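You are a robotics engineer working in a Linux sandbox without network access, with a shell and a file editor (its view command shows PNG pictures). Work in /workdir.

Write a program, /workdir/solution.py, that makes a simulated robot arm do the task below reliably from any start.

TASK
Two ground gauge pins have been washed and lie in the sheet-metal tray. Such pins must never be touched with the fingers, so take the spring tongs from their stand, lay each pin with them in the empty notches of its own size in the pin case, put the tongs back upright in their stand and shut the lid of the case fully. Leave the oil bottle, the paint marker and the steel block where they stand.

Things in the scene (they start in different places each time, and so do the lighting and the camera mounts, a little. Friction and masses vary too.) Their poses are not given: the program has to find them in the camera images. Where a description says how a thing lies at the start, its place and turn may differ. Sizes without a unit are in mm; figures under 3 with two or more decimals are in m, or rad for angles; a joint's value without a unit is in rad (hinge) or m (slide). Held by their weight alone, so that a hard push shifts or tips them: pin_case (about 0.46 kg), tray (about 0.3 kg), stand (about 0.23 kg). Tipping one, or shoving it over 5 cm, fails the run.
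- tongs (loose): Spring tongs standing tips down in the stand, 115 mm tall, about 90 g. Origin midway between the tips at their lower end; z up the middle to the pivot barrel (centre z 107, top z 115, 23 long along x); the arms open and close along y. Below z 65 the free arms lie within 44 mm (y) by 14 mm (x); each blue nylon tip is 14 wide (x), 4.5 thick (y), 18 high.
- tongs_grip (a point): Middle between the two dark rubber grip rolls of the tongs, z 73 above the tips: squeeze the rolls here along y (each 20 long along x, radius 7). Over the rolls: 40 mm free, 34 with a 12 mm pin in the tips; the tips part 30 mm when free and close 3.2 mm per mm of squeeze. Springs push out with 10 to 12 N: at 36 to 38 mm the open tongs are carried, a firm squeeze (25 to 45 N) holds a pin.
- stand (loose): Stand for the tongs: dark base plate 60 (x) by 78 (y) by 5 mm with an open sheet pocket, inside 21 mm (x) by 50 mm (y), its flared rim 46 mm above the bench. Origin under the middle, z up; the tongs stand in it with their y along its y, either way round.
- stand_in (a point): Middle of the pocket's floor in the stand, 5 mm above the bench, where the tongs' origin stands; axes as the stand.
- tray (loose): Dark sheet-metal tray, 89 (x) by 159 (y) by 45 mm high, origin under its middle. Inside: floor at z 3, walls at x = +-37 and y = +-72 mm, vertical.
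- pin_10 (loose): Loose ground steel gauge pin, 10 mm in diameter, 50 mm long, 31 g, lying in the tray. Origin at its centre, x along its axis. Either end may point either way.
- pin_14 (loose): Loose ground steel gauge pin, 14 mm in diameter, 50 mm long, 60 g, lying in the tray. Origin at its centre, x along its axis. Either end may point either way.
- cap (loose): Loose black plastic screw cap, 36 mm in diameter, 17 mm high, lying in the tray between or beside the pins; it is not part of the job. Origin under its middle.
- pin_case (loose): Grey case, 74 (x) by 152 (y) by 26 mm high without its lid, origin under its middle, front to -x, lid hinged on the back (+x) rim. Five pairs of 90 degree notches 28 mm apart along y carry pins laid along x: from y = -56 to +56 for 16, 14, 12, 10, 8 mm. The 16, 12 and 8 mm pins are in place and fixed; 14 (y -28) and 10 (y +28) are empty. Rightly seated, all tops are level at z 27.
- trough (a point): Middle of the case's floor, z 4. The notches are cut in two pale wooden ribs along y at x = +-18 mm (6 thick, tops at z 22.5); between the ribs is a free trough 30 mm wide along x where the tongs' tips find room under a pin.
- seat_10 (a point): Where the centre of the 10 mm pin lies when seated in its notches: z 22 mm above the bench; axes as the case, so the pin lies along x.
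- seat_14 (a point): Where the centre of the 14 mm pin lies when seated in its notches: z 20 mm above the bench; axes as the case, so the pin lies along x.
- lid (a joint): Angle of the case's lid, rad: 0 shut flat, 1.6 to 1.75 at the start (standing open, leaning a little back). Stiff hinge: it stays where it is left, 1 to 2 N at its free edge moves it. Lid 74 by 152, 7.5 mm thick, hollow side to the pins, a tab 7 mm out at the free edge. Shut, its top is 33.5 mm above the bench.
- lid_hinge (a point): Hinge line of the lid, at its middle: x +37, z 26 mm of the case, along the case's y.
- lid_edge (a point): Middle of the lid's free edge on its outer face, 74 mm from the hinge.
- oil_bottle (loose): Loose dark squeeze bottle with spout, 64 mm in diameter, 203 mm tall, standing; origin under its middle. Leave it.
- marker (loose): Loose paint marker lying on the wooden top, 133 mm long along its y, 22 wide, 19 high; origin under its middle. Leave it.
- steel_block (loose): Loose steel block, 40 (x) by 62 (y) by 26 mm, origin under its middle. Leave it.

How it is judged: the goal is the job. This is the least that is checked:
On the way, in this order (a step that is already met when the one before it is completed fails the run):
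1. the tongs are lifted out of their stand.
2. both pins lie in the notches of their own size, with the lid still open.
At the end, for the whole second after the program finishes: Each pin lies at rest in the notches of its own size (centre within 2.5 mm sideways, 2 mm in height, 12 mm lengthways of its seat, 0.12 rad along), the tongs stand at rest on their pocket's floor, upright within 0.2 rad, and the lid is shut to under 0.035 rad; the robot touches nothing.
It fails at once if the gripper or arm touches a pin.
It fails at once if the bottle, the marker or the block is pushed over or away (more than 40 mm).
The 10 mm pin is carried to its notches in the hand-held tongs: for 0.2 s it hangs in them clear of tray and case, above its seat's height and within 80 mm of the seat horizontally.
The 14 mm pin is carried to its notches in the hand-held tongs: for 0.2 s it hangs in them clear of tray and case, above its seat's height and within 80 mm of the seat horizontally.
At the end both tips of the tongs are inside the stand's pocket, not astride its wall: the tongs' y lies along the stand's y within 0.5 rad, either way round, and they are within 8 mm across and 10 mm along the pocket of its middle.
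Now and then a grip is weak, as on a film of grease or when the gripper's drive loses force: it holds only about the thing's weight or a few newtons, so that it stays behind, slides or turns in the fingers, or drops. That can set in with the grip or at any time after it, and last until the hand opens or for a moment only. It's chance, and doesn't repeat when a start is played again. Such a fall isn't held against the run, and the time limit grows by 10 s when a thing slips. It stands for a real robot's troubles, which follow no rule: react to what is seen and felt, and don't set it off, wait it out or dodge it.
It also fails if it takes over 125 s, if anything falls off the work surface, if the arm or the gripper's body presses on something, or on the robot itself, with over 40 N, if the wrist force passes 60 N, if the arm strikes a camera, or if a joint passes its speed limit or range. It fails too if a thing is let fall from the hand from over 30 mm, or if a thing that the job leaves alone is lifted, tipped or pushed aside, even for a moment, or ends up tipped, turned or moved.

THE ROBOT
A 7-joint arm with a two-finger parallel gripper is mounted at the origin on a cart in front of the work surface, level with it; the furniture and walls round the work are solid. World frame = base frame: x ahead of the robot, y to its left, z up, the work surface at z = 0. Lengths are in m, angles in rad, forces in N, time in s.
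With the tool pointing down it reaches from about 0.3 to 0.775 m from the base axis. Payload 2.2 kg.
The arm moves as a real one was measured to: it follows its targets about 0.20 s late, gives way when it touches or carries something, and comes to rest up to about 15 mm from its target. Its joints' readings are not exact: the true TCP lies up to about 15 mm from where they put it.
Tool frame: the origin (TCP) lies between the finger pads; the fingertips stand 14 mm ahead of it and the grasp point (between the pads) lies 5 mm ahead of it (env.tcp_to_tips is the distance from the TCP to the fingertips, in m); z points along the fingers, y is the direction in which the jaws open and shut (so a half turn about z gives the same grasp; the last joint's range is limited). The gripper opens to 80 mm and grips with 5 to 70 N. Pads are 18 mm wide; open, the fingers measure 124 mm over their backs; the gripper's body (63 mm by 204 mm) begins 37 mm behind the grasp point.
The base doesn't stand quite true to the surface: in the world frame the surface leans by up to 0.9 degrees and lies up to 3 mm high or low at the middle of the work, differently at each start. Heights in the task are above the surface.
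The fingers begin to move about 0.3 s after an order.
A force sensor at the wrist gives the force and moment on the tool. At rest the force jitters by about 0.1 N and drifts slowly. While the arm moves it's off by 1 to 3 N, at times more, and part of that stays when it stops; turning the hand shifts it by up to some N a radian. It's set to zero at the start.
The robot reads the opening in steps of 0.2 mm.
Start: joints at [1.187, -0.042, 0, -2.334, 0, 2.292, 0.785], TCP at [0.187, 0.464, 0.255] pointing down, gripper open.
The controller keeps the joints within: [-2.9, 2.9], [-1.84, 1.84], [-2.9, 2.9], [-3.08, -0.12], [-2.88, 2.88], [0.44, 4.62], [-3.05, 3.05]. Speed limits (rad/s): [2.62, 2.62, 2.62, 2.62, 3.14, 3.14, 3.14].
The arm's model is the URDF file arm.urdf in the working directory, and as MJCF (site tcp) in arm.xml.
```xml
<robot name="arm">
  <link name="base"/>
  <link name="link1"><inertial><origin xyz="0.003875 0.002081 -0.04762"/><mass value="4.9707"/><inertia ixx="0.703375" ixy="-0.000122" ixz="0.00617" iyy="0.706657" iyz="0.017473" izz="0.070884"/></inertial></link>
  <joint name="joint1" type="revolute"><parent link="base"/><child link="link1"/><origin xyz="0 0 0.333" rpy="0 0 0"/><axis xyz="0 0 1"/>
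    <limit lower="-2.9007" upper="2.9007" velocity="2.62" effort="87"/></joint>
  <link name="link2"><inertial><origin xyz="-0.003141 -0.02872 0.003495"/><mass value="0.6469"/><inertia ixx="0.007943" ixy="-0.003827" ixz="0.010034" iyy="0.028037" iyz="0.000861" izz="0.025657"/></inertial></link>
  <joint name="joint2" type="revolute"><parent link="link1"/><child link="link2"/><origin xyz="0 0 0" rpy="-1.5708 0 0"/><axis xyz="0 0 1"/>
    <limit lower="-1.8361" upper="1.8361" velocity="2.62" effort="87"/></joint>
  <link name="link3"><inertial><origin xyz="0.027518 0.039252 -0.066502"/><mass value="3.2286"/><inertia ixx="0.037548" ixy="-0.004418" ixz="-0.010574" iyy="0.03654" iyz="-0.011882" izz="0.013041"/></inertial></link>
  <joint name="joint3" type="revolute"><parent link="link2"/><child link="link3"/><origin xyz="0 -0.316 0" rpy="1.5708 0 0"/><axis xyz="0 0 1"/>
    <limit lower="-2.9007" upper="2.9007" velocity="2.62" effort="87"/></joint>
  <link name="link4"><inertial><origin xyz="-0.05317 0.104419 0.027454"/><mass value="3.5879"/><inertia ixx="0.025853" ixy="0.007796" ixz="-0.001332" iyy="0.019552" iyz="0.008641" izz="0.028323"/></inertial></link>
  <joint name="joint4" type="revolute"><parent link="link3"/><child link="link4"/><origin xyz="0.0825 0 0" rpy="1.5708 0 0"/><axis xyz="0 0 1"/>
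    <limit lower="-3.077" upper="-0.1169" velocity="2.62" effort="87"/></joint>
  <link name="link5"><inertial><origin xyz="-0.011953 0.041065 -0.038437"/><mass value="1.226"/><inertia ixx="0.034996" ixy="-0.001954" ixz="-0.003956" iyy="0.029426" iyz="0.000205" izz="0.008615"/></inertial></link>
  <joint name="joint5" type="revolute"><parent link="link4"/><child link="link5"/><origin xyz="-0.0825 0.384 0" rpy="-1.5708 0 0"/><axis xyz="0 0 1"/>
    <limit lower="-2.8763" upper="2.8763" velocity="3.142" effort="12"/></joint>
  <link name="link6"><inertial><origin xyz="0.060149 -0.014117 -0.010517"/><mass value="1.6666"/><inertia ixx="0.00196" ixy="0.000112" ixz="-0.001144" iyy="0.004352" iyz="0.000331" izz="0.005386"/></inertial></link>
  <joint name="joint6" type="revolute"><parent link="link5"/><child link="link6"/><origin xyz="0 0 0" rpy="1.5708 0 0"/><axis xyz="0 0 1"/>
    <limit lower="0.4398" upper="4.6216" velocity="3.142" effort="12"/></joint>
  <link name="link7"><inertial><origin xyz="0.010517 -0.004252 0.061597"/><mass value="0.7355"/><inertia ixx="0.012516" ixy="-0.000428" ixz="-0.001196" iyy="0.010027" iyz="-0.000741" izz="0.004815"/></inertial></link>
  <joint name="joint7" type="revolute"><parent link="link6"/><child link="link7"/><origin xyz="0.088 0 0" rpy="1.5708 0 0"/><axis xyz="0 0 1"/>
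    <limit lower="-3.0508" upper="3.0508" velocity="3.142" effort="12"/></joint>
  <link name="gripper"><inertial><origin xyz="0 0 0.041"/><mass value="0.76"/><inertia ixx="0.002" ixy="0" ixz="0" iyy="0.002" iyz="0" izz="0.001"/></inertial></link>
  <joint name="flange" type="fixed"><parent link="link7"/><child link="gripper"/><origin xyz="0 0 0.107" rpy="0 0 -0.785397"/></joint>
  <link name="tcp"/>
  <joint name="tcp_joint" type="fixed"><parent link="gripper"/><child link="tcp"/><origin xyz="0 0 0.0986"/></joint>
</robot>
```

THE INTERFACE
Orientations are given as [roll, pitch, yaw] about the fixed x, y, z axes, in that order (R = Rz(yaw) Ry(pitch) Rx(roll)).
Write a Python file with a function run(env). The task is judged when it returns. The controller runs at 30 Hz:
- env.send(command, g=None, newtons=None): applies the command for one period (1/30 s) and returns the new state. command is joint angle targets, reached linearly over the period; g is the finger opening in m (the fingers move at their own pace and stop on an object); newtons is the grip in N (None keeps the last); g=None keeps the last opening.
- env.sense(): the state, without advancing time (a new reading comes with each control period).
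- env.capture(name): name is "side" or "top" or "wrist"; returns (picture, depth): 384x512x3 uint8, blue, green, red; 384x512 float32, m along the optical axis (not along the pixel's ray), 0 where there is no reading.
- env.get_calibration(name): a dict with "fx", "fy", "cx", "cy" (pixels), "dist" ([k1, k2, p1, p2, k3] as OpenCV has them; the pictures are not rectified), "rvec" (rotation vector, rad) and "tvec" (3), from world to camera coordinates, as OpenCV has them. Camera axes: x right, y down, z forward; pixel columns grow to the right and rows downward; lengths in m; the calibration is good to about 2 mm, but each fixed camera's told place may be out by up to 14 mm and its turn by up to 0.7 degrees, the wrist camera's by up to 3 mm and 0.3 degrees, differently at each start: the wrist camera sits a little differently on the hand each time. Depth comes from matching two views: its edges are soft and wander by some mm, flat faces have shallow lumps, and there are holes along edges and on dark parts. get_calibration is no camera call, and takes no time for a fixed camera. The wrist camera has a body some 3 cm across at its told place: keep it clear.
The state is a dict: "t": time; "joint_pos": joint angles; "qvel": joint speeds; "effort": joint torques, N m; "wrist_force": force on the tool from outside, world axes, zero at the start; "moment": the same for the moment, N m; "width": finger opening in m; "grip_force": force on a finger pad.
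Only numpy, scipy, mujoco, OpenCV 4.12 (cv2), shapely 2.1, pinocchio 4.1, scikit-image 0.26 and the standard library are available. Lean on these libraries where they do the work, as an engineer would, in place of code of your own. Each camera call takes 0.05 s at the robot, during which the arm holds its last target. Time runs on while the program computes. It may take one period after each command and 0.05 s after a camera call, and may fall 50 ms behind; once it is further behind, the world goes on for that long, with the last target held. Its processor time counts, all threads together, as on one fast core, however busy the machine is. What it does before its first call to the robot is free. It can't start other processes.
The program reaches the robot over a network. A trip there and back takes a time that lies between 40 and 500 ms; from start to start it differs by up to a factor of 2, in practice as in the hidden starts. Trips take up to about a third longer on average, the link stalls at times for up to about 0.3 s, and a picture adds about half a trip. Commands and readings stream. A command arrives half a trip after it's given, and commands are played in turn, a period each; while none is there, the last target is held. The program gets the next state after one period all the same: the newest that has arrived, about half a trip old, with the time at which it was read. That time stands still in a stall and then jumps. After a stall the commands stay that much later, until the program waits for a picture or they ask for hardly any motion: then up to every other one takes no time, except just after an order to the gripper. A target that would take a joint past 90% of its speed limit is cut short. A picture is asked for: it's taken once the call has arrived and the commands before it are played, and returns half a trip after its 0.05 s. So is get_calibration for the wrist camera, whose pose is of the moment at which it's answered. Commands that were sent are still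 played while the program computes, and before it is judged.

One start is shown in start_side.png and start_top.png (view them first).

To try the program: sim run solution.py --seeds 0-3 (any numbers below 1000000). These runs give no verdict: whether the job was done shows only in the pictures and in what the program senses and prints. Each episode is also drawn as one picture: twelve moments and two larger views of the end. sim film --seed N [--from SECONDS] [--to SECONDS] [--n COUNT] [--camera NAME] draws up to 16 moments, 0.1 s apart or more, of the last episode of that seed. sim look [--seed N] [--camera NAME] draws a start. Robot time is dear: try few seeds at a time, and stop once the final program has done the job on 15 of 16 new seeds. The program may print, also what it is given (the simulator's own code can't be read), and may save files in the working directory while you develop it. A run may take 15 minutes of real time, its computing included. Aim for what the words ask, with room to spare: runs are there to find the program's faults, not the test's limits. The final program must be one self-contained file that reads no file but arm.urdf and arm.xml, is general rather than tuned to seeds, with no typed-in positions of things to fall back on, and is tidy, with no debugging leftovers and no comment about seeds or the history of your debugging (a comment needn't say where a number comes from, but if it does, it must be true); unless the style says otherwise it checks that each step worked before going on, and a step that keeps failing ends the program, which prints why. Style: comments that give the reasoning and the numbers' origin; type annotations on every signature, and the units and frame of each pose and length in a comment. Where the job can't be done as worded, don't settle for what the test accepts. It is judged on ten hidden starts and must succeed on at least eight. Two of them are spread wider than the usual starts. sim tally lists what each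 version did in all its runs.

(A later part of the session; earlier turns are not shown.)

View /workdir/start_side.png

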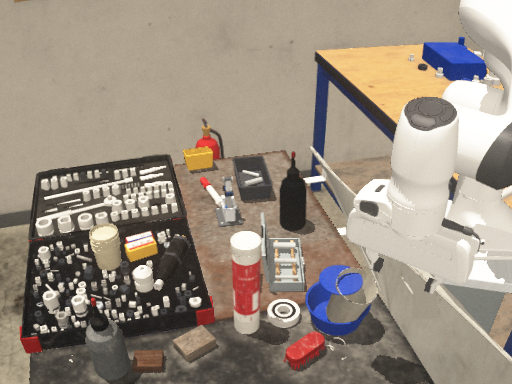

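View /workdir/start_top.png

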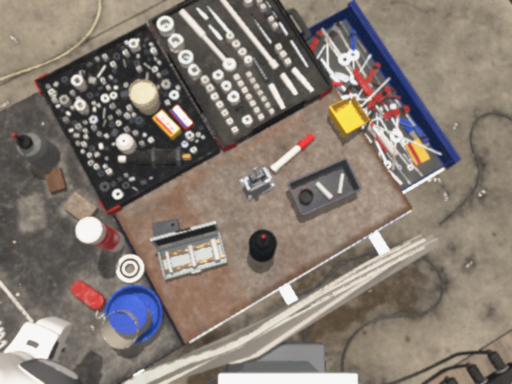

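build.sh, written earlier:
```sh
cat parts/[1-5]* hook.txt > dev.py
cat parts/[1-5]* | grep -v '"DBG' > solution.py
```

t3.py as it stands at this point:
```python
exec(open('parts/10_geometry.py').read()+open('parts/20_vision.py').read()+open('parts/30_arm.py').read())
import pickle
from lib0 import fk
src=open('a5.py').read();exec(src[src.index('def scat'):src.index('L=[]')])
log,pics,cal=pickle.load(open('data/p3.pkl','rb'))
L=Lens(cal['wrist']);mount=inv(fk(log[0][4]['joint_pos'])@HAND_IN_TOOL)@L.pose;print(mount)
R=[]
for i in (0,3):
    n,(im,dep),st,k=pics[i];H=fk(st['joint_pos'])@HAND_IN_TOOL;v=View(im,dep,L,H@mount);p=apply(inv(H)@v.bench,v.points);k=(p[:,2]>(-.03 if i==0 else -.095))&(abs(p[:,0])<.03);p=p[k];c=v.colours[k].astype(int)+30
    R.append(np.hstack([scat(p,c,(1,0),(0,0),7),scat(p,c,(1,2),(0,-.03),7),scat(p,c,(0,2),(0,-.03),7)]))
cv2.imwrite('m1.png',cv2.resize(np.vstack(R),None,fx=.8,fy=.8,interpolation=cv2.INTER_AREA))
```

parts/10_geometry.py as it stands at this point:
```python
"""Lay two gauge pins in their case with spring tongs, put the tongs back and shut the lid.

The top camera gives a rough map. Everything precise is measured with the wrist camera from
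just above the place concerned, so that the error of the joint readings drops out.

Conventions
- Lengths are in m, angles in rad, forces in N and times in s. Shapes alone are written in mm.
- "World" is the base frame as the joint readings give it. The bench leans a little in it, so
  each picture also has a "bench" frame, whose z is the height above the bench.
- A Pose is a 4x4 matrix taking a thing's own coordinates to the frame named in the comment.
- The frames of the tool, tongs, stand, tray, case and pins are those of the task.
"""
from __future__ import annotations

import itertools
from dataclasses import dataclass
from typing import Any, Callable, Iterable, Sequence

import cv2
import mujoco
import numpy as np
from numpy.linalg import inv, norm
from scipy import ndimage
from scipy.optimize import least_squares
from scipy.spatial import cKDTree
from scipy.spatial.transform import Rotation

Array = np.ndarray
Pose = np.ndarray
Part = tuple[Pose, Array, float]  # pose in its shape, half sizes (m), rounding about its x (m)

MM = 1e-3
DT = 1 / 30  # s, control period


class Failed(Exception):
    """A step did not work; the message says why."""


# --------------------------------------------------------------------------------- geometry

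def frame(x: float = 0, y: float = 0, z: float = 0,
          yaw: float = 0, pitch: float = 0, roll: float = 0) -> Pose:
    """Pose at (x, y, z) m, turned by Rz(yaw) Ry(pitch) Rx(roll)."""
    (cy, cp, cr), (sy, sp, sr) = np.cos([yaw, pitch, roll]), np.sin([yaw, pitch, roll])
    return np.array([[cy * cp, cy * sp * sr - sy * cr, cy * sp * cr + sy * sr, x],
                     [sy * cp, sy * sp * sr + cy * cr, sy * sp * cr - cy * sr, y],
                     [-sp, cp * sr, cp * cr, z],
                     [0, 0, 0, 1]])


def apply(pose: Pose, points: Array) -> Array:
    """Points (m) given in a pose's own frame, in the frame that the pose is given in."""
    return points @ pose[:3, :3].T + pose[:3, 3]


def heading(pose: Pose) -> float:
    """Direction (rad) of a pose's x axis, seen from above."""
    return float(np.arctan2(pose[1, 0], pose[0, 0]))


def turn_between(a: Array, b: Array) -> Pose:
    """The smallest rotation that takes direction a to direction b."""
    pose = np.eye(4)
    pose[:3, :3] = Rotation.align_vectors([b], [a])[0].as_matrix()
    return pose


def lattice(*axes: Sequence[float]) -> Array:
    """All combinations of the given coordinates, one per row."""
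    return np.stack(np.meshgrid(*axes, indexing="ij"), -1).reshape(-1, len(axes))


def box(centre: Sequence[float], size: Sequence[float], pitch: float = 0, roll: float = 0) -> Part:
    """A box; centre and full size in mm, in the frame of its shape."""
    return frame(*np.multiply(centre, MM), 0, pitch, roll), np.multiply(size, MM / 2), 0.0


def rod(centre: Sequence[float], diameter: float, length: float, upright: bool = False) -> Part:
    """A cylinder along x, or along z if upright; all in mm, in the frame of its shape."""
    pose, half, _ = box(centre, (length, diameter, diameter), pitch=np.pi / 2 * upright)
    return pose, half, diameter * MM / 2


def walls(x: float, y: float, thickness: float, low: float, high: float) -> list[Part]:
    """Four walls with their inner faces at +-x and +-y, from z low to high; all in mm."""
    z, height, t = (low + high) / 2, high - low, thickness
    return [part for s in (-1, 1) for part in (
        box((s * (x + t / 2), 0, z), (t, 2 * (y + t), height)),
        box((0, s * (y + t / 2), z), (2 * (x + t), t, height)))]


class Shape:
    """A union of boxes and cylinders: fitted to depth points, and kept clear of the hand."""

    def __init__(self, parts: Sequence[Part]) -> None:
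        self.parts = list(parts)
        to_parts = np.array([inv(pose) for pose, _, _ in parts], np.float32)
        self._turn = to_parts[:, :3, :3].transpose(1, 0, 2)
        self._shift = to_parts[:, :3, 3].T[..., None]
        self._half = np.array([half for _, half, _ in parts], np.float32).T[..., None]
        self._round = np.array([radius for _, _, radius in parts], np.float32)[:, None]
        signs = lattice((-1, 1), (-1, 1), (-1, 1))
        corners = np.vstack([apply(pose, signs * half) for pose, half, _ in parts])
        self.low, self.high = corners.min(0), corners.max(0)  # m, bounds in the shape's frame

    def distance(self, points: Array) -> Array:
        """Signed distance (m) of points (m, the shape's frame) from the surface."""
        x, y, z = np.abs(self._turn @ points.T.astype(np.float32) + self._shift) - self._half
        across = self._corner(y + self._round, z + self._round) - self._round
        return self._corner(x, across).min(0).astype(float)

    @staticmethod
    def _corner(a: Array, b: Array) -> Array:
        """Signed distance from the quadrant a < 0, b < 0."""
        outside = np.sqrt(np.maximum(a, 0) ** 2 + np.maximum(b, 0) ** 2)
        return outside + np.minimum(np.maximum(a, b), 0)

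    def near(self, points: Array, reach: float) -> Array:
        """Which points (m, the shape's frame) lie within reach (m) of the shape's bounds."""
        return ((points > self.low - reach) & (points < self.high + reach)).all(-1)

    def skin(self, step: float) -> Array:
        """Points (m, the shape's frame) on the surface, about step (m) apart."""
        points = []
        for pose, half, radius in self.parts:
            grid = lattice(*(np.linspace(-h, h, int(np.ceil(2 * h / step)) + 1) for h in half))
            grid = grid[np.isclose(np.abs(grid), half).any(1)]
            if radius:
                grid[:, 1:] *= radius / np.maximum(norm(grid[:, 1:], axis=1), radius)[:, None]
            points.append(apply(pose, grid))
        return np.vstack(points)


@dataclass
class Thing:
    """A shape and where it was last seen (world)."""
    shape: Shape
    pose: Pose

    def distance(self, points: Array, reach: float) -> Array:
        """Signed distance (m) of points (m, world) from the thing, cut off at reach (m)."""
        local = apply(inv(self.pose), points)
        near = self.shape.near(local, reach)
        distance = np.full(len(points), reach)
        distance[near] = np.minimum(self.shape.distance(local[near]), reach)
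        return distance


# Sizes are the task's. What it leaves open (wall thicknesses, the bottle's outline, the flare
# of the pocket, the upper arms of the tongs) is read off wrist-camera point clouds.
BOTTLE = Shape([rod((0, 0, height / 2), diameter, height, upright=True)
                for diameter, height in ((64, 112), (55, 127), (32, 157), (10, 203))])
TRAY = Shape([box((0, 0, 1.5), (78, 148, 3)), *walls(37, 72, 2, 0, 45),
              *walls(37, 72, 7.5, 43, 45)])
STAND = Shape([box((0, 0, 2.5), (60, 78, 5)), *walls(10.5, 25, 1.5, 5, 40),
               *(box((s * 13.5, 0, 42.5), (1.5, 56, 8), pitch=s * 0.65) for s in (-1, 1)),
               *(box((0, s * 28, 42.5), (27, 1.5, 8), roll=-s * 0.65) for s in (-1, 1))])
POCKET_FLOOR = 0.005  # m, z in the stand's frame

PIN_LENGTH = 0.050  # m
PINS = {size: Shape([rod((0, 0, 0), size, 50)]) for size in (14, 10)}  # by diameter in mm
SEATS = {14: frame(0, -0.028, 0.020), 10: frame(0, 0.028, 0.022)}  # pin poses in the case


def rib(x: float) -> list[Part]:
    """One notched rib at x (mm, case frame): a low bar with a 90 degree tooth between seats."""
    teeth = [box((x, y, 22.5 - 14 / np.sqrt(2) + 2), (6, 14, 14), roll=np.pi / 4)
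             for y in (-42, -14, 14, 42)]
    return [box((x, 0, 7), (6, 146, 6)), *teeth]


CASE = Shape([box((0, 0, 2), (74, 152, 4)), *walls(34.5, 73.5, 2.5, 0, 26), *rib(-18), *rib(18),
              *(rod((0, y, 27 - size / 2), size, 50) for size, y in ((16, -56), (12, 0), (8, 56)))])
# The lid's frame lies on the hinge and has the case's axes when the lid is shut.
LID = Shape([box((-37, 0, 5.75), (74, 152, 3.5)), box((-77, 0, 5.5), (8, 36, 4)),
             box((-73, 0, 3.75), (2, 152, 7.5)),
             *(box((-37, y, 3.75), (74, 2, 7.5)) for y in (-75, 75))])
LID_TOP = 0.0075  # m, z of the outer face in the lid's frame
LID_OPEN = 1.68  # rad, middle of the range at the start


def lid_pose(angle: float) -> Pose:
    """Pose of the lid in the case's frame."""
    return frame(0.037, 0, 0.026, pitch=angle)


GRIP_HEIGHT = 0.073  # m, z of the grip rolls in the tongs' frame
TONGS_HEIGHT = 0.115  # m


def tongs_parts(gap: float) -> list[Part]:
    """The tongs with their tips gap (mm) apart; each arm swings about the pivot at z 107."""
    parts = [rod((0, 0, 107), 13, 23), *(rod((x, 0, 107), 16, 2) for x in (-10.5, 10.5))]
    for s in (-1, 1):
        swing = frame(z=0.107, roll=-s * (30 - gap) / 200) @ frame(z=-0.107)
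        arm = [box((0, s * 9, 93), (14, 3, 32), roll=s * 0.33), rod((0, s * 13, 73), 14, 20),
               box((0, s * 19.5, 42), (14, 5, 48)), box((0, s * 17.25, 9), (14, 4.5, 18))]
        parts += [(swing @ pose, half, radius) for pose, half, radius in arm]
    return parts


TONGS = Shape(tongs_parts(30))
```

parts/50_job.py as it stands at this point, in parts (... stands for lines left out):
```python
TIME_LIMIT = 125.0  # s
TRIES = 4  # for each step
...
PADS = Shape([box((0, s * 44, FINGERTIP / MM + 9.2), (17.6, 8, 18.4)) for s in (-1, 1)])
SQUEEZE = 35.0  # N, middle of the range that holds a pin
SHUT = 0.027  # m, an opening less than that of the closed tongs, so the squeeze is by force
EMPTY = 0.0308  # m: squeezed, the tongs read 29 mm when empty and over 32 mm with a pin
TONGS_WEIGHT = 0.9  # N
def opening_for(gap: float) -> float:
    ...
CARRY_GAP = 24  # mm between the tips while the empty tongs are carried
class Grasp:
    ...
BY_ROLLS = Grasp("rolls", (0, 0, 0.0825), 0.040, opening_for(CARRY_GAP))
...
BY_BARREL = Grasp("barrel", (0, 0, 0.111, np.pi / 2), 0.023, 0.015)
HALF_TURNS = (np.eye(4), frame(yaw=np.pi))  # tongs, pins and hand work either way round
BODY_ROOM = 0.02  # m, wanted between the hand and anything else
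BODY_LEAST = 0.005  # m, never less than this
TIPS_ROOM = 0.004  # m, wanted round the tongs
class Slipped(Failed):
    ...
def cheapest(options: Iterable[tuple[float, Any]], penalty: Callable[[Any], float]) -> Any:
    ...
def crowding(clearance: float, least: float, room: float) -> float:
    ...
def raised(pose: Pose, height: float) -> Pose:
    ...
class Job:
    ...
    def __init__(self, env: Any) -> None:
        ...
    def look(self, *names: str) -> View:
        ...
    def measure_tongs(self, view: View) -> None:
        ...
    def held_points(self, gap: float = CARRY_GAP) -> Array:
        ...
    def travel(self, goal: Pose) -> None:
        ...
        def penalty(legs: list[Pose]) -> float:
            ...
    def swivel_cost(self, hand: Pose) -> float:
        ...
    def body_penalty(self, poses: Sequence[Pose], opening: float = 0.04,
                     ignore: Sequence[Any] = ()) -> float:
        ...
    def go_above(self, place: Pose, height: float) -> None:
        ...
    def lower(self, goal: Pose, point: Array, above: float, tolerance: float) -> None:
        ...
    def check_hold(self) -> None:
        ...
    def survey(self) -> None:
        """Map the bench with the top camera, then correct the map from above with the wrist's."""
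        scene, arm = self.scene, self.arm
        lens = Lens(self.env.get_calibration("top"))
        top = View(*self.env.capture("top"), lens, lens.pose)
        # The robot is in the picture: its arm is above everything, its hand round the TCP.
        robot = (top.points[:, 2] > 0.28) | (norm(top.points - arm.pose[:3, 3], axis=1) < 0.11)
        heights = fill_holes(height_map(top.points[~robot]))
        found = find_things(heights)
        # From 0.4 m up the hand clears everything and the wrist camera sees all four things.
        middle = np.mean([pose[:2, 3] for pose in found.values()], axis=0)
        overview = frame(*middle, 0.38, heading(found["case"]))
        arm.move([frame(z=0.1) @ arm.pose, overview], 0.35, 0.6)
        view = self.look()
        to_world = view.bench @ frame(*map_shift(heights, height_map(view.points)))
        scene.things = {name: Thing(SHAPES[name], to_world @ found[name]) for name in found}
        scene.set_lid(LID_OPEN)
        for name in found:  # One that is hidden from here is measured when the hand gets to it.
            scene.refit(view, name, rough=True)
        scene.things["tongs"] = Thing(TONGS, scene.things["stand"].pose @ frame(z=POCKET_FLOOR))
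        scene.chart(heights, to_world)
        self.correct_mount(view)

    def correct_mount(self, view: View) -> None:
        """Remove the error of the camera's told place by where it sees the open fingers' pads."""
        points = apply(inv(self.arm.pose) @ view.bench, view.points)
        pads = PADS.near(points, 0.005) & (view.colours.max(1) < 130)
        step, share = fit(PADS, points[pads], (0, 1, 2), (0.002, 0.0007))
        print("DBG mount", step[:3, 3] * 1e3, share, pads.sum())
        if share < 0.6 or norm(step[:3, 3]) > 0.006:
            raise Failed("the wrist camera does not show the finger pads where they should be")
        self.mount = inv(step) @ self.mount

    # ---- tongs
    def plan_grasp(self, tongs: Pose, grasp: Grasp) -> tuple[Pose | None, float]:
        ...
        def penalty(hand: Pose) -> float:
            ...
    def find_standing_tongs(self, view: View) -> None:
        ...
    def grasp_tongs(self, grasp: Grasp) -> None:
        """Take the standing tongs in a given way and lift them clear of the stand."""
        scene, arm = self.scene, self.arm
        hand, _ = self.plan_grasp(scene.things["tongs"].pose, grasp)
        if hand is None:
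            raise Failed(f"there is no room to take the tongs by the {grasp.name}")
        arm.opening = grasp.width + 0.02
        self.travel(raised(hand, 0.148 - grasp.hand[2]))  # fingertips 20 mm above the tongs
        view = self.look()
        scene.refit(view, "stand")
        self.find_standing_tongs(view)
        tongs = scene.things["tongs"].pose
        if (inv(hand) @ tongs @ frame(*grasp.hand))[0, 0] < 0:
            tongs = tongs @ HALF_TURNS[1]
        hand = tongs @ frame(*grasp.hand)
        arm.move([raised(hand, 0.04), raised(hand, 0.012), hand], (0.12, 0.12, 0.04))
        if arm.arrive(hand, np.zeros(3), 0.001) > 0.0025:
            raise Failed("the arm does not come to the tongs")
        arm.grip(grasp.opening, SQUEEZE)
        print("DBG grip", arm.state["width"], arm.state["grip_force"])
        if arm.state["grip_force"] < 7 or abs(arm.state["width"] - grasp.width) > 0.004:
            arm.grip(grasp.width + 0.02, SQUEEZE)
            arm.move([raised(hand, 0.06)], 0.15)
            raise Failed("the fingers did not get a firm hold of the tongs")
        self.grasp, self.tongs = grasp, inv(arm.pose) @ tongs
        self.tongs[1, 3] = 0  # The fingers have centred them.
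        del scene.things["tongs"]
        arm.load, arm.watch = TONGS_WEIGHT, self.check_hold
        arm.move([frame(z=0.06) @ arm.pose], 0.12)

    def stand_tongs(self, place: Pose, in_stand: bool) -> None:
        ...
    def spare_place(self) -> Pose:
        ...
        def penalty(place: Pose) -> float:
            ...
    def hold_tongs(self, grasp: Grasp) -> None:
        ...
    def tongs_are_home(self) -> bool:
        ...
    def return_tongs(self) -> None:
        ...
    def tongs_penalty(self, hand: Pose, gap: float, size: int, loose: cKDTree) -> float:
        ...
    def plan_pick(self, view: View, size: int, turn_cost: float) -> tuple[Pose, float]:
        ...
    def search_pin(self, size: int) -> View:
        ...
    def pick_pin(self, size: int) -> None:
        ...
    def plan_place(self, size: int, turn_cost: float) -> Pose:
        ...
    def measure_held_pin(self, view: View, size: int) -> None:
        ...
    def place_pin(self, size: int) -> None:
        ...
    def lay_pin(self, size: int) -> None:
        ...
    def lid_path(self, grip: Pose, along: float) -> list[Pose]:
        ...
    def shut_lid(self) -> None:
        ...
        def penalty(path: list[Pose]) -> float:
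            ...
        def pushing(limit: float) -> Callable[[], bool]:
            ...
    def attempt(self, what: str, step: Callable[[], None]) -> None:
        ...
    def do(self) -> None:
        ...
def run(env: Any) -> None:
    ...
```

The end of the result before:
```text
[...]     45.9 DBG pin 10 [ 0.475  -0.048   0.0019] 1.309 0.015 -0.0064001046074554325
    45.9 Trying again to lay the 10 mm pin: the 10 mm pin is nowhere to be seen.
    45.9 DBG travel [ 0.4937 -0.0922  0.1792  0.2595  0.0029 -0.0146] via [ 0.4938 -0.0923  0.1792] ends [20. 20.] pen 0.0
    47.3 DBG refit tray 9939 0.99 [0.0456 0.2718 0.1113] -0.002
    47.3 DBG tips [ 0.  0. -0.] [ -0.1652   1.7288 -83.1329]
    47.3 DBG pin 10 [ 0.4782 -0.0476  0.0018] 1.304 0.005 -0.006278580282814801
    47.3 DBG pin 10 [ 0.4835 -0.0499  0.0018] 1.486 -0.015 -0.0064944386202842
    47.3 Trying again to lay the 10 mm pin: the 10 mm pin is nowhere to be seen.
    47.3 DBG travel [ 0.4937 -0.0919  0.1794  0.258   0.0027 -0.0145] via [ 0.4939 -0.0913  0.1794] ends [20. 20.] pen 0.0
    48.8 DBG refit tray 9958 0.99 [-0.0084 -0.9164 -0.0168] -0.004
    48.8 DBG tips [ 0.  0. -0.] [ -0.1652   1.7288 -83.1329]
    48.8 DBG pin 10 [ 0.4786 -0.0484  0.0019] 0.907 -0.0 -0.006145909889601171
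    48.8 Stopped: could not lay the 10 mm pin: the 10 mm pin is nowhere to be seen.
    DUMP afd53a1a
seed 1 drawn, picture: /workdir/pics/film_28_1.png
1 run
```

```bash
cd /workdir; python - <<'E'
s=open('parts/10_geometry.py').read()
a=s.index("def rib(");b=s.index("CASE = Shape")
s=s[:a]+'''def rib(x: float) -> list[Part]:
    """One rib at x (mm, case frame) with its two empty notches; the others are full of pin."""
    parts, edges = [], [-73.0]
    for size, seat in SEATS.items():
        y, apex = seat[1, 3] / MM, seat[2, 3] / MM - size / np.sqrt(2)
        depth = 22.5 - apex  # and half the width, at 90 degrees
        edges += [y - depth, y + depth]
        parts += [box((x, y + s * (depth / 2 + 2), apex + depth / 2 - 2),
                      (6, depth * np.sqrt(2), 4 * np.sqrt(2)), roll=s * np.pi / 4) for s in (-1, 1)]
    return parts + [box((x, (a + b) / 2, 13.25), (6, b - a, 18.5))
                    for a, b in np.reshape(edges + [73.0], (3, 2))]


'''+s[b:]
open('parts/10_geometry.py','w').write(s)
s=open('parts/50_job.py').read()
s=s.replace("""        scene.chart(heights, to_world)
        self.correct_mount(view)
""","""        scene.chart(heights, to_world)
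""").replace("""        view = self.look()
        to_world""","""        view = self.look()
        self.correct_mount(view)
        to_world""").replace("""        self.mount = inv(step) @ self.mount
""","""        self.mount = inv(step) @ self.mount
        view.bench = self.arm.pose @ self.mount @ inv(view.camera) @ view.bench
""")
open('parts/50_job.py','w').write(s)
E
sh build.sh; sim run dev.py --seeds 2-3 | tee last.txt | grep -vE "DBG (refit|travel|tips)"
```

```text
seed 2: ran (29.62 s, 0.97 s of it while the program computed)
  peaks (forces smoothed over 0.04 s; joint_speed as a share of its limit): {'wrist_N': 2.31, 'joint_speed': 0.58}
  printed:
    3.9 DBG mount [-3.4746  0.6599 -1.7241] 0.9988888888888889 6575
    7.0 DBG tongs 3385 0.9733333333333334 [-1.2741 -1.1508  5.    ] 0.06794643224349468
    8.6 DBG arrive [-0.1544 -0.5749  0.4693]
    9.6 DBG grip 0.017352 35.001012682914734
    11.4 Trying again to lay the 14 mm pin: the fingers did not get a firm hold of the tongs.
    12.6 DBG tongs 3318 0.9722222222222222 [-1.7697 -0.2506  5.    ] 0.07747125619290246
    14.1 DBG arrive [-0.0628 -0.2713  0.1895]
    15.1 DBG grip 0.017352 34.99949634075165
    16.9 Trying again to lay the 14 mm pin: the fingers did not get a firm hold of the tongs.
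    18.2 DBG tongs 3247 0.9688888888888889 [-1.5844 -0.7802  5.    ] 0.05777741401798673
    19.7 DBG arrive [0.0831 0.125  0.6453]
    20.7 DBG grip 0.017352 34.99985218048096
    22.6 Trying again to lay the 14 mm pin: the fingers did not get a firm hold of the tongs.
    23.8 DBG tongs 3434 0.9755555555555555 [-1.1559 -0.5247  5.    ] 0.055345770871318666
    25.3 DBG arrive [-0.1307 -0.0285  0.0533]
    26.3 DBG grip 0.017352 35.00007927417755
    28.1 Stopped: could not lay the 14 mm pin: the fingers did not get a firm hold of the tongs.
    DUMP 81569b90
seed 3: ran (61.36 s, 1.69 s of it while the program computed)
  peaks (forces smoothed over 0.04 s; joint_speed as a share of its limit): {'wrist_N': 11.21, 'joint_speed': 0.38}
  printed:
    4.1 DBG mount [-0.931   0.6355 -0.2407] 0.9988888888888889 6358
    6.7 DBG tongs 3500 0.9855555555555555 [-0.4778  1.1556  5.    ] -0.01641834660141015
    8.5 DBG arrive [ 0.5172 -0.0162  0.7619]
    9.6 DBG grip 0.037596 10.935442596673965
    12.6 DBG pin 10 [ 0.513  -0.0999  0.0119] 0.858 0.008 0.0037562883272767066
    12.6 DBG pin 10 [ 0.5372 -0.1384  0.0076] 0.659 0.007 -0.0005875128507614137
    12.6 DBG pin 14 [ 0.5124 -0.0993  0.0098] 0.855 0.006 -0.00034839545190334335
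    12.6 DBG pick [ 0.5227 -0.1086  0.094   0.8541  0.0037  0.158 ] 25 0.018285697989693678 0
    14.6 DBG pin 14 [ 0.512  -0.1     0.0097] 0.836 0.005 -0.0004362946078181268
    14.6 DBG pick [ 0.5223 -0.1092  0.0935  0.8347  0.0084  0.1544] 25 0.0450747204104909 0
    16.0 DBG arrive [ 0.4299 -0.0116  0.1476]
    17.4 DBG at pin [-0.1361  0.1076  2.5893] [0.1833 0.0008 0.2082]
    18.3 DBG squeeze 0.033499 34.954187013208866
    19.2 DBG place [ 0.5056  0.138   0.1063  0.524  -0.0083 -0.0536] 0.0
    22.0 DBG held [ 2.206  -0.6909  2.9819] [0.0231 0.004 ] [-0.1361  0.      2.5893] -0.0001462269188683868
    22.0 DBG place [ 0.5042  0.1461  0.1076  0.539  -0.0249 -0.0488] 0.0
    23.2 DBG arrive [ 0.2565 -1.0435  0.2262]
    24.0 DBG arrive [ 0.0833 -0.2424 -0.0644]
    25.2 DBG release [ 0.1647 -0.1572  1.6605]
    27.9 DBG pin 14 [0.5074 0.1458 0.0197] 0.548 0.001 -0.0006008122749626638
    27.9 DBG seated 14 [-0.0865  0.4588 -0.3264] [ 0.0043 -0.    ]
    27.9 Done: lay the 14 mm pin.
    27.9 DBG pick [ 0.5348 -0.1368  0.0927  0.6555 -0.0093 -0.0536] 21 0.0 675
    30.4 DBG pin 10 [ 0.5376 -0.1377  0.0076] 0.67 0.008 -0.0005917205661535264
    30.4 DBG pick [ 0.5353 -0.1361  0.0924  0.6669 -0.0029 -0.0495] 21 0.0 2165
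    31.8 DBG arrive [0.3702 0.2969 0.4593]
    33.0 DBG at pin [-0.0949  0.0352  4.3219] [ 0.0981  0.0305 -0.0196]
    34.0 DBG squeeze 0.032294 34.94993045926094
    34.9 DBG place [ 0.4754  0.1939  0.1074  0.5408 -0.0174 -0.0413] 0.0
    37.9 DBG held [ 1.5138 -0.5551  4.344 ] [0.015  0.0058] [-0.0949  0.      4.3219] 8.149147711699503e-06
    37.9 DBG place [ 0.4746  0.1952  0.1076  0.5398 -0.0226 -0.0426] 0.0
    39.1 DBG arrive [-0.018  -0.3428  0.1186]
    40.3 DBG release [-0.4251 -0.0678  1.2107]
    42.9 DBG pin 10 [0.4782 0.1945 0.0217] 0.555 -0.001 -0.0003857515938580037
    42.9 DBG seated 10 [ 0.1733 -0.1131 -0.2754] [0.0086 0.    ]
    42.9 Done: lay the 10 mm pin.
    46.5 DBG arrive [-0.2928  0.5588  0.5005]
    48.6 DBG stood [ 0.1493  0.2446 -0.4085]
    51.3 DBG tongs 3542 0.9644444444444444 [ 0.3538 -1.5161  5.    ] 0.01973951150743643
    51.3 Done: put the tongs back.
    51.3 DBG lid path [ 0.5583  0.2127  0.1154  0.5472 -0.0303 -0.015 ] 0.0
    54.3 DBG arrive [ 0.0104 -0.4997 -0.1448]
    58.0 DBG pressed False [-4.1863 -1.089   8.3042] [-0.2371 -0.4395 -1.8325]
    59.8 DBG lid 11820 0.0008233855131697387
    59.8 Done: shut the lid.
    59.8 DBG friction [[0.7035 0.9154 0.6    1.1934 1.0933 0.7718 0.3969]
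     [0.8655 1.5057 0.6    0.6424 1.3031 0.4594 0.4082]]
    DUMP b8e6a142
seed 2 drawn, picture: /workdir/pics/film_30_2.png
seed 3 drawn, picture: /workdir/pics/film_30_3.png
2 run
```

View /workdir/pics/film_30_3.png

```bash
cd /workdir; cat > show.py <<'E'
import sys,pickle,cv2,numpy as np
log,pics,cal=pickle.load(open(f'data/{sys.argv[1]}.pkl','rb'))
t0=float(sys.argv[2]) if len(sys.argv)>2 else 0;t1=float(sys.argv[3]) if len(sys.argv)>3 else 999
ims=[]
for n,(im,dep),st,k in pics:
    if t0<=st['t']<=t1: im=im.copy();cv2.putText(im,'%.1f'%st['t'],(5,20),0,.7,(0,255,255),2);ims.append(im)
ims=ims[:16]
while len(ims)%4:ims.append(ims[0]*0)
cv2.imwrite('m1.png',np.vstack([np.hstack(ims[i:i+4]) for i in range(0,len(ims),4)]))
E
python show.py b8e6a142; sim film --seed 2 --from 7 --to 11 --n 8
```

View /workdir/m1.png

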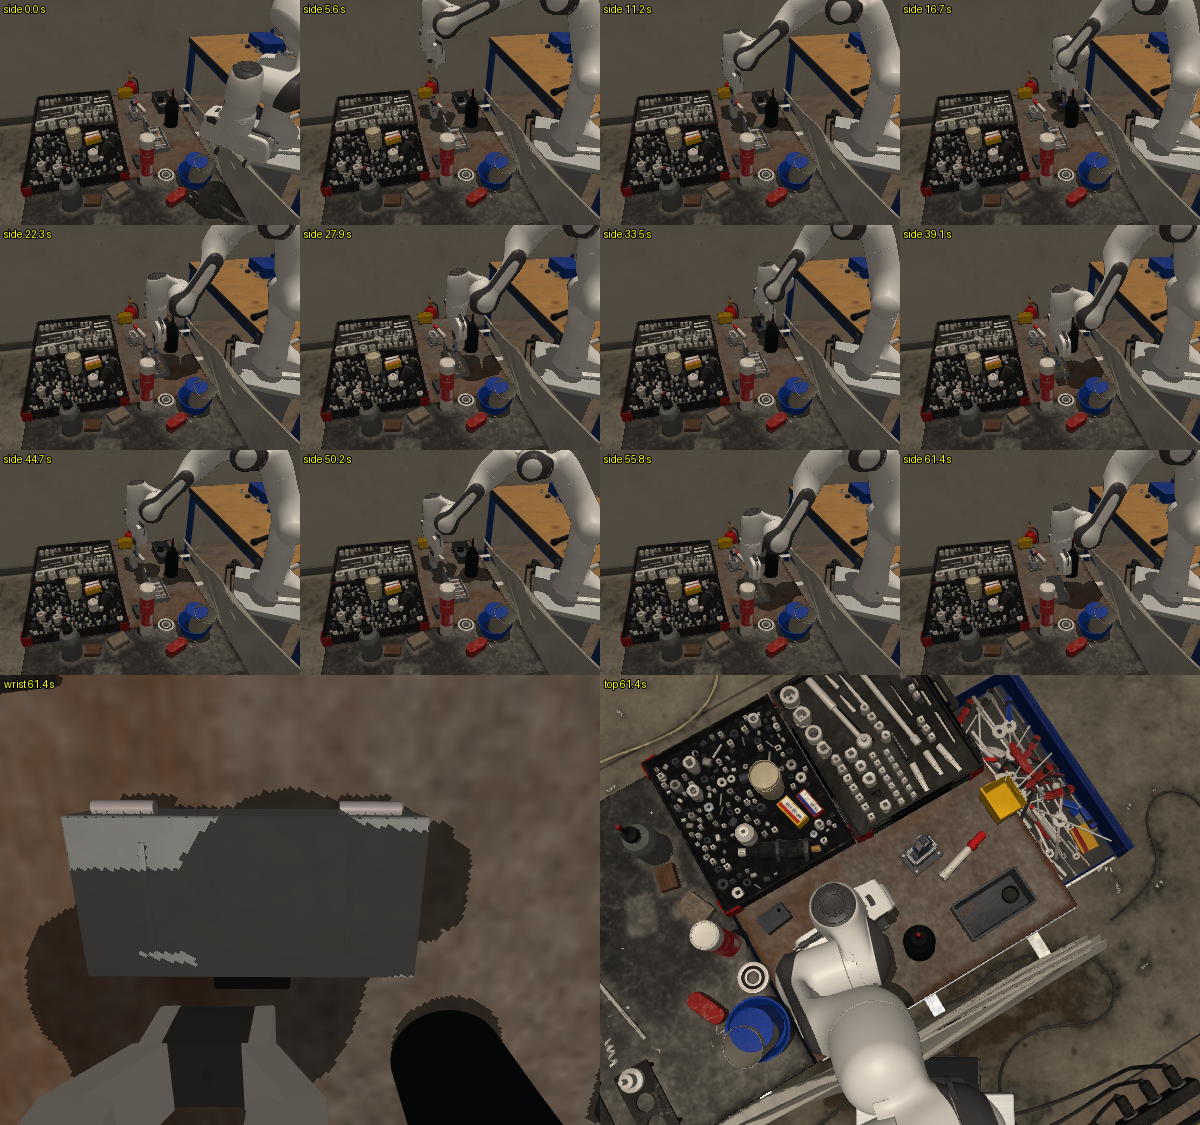

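```text
picture: /workdir/pics/part_0_2.png
```

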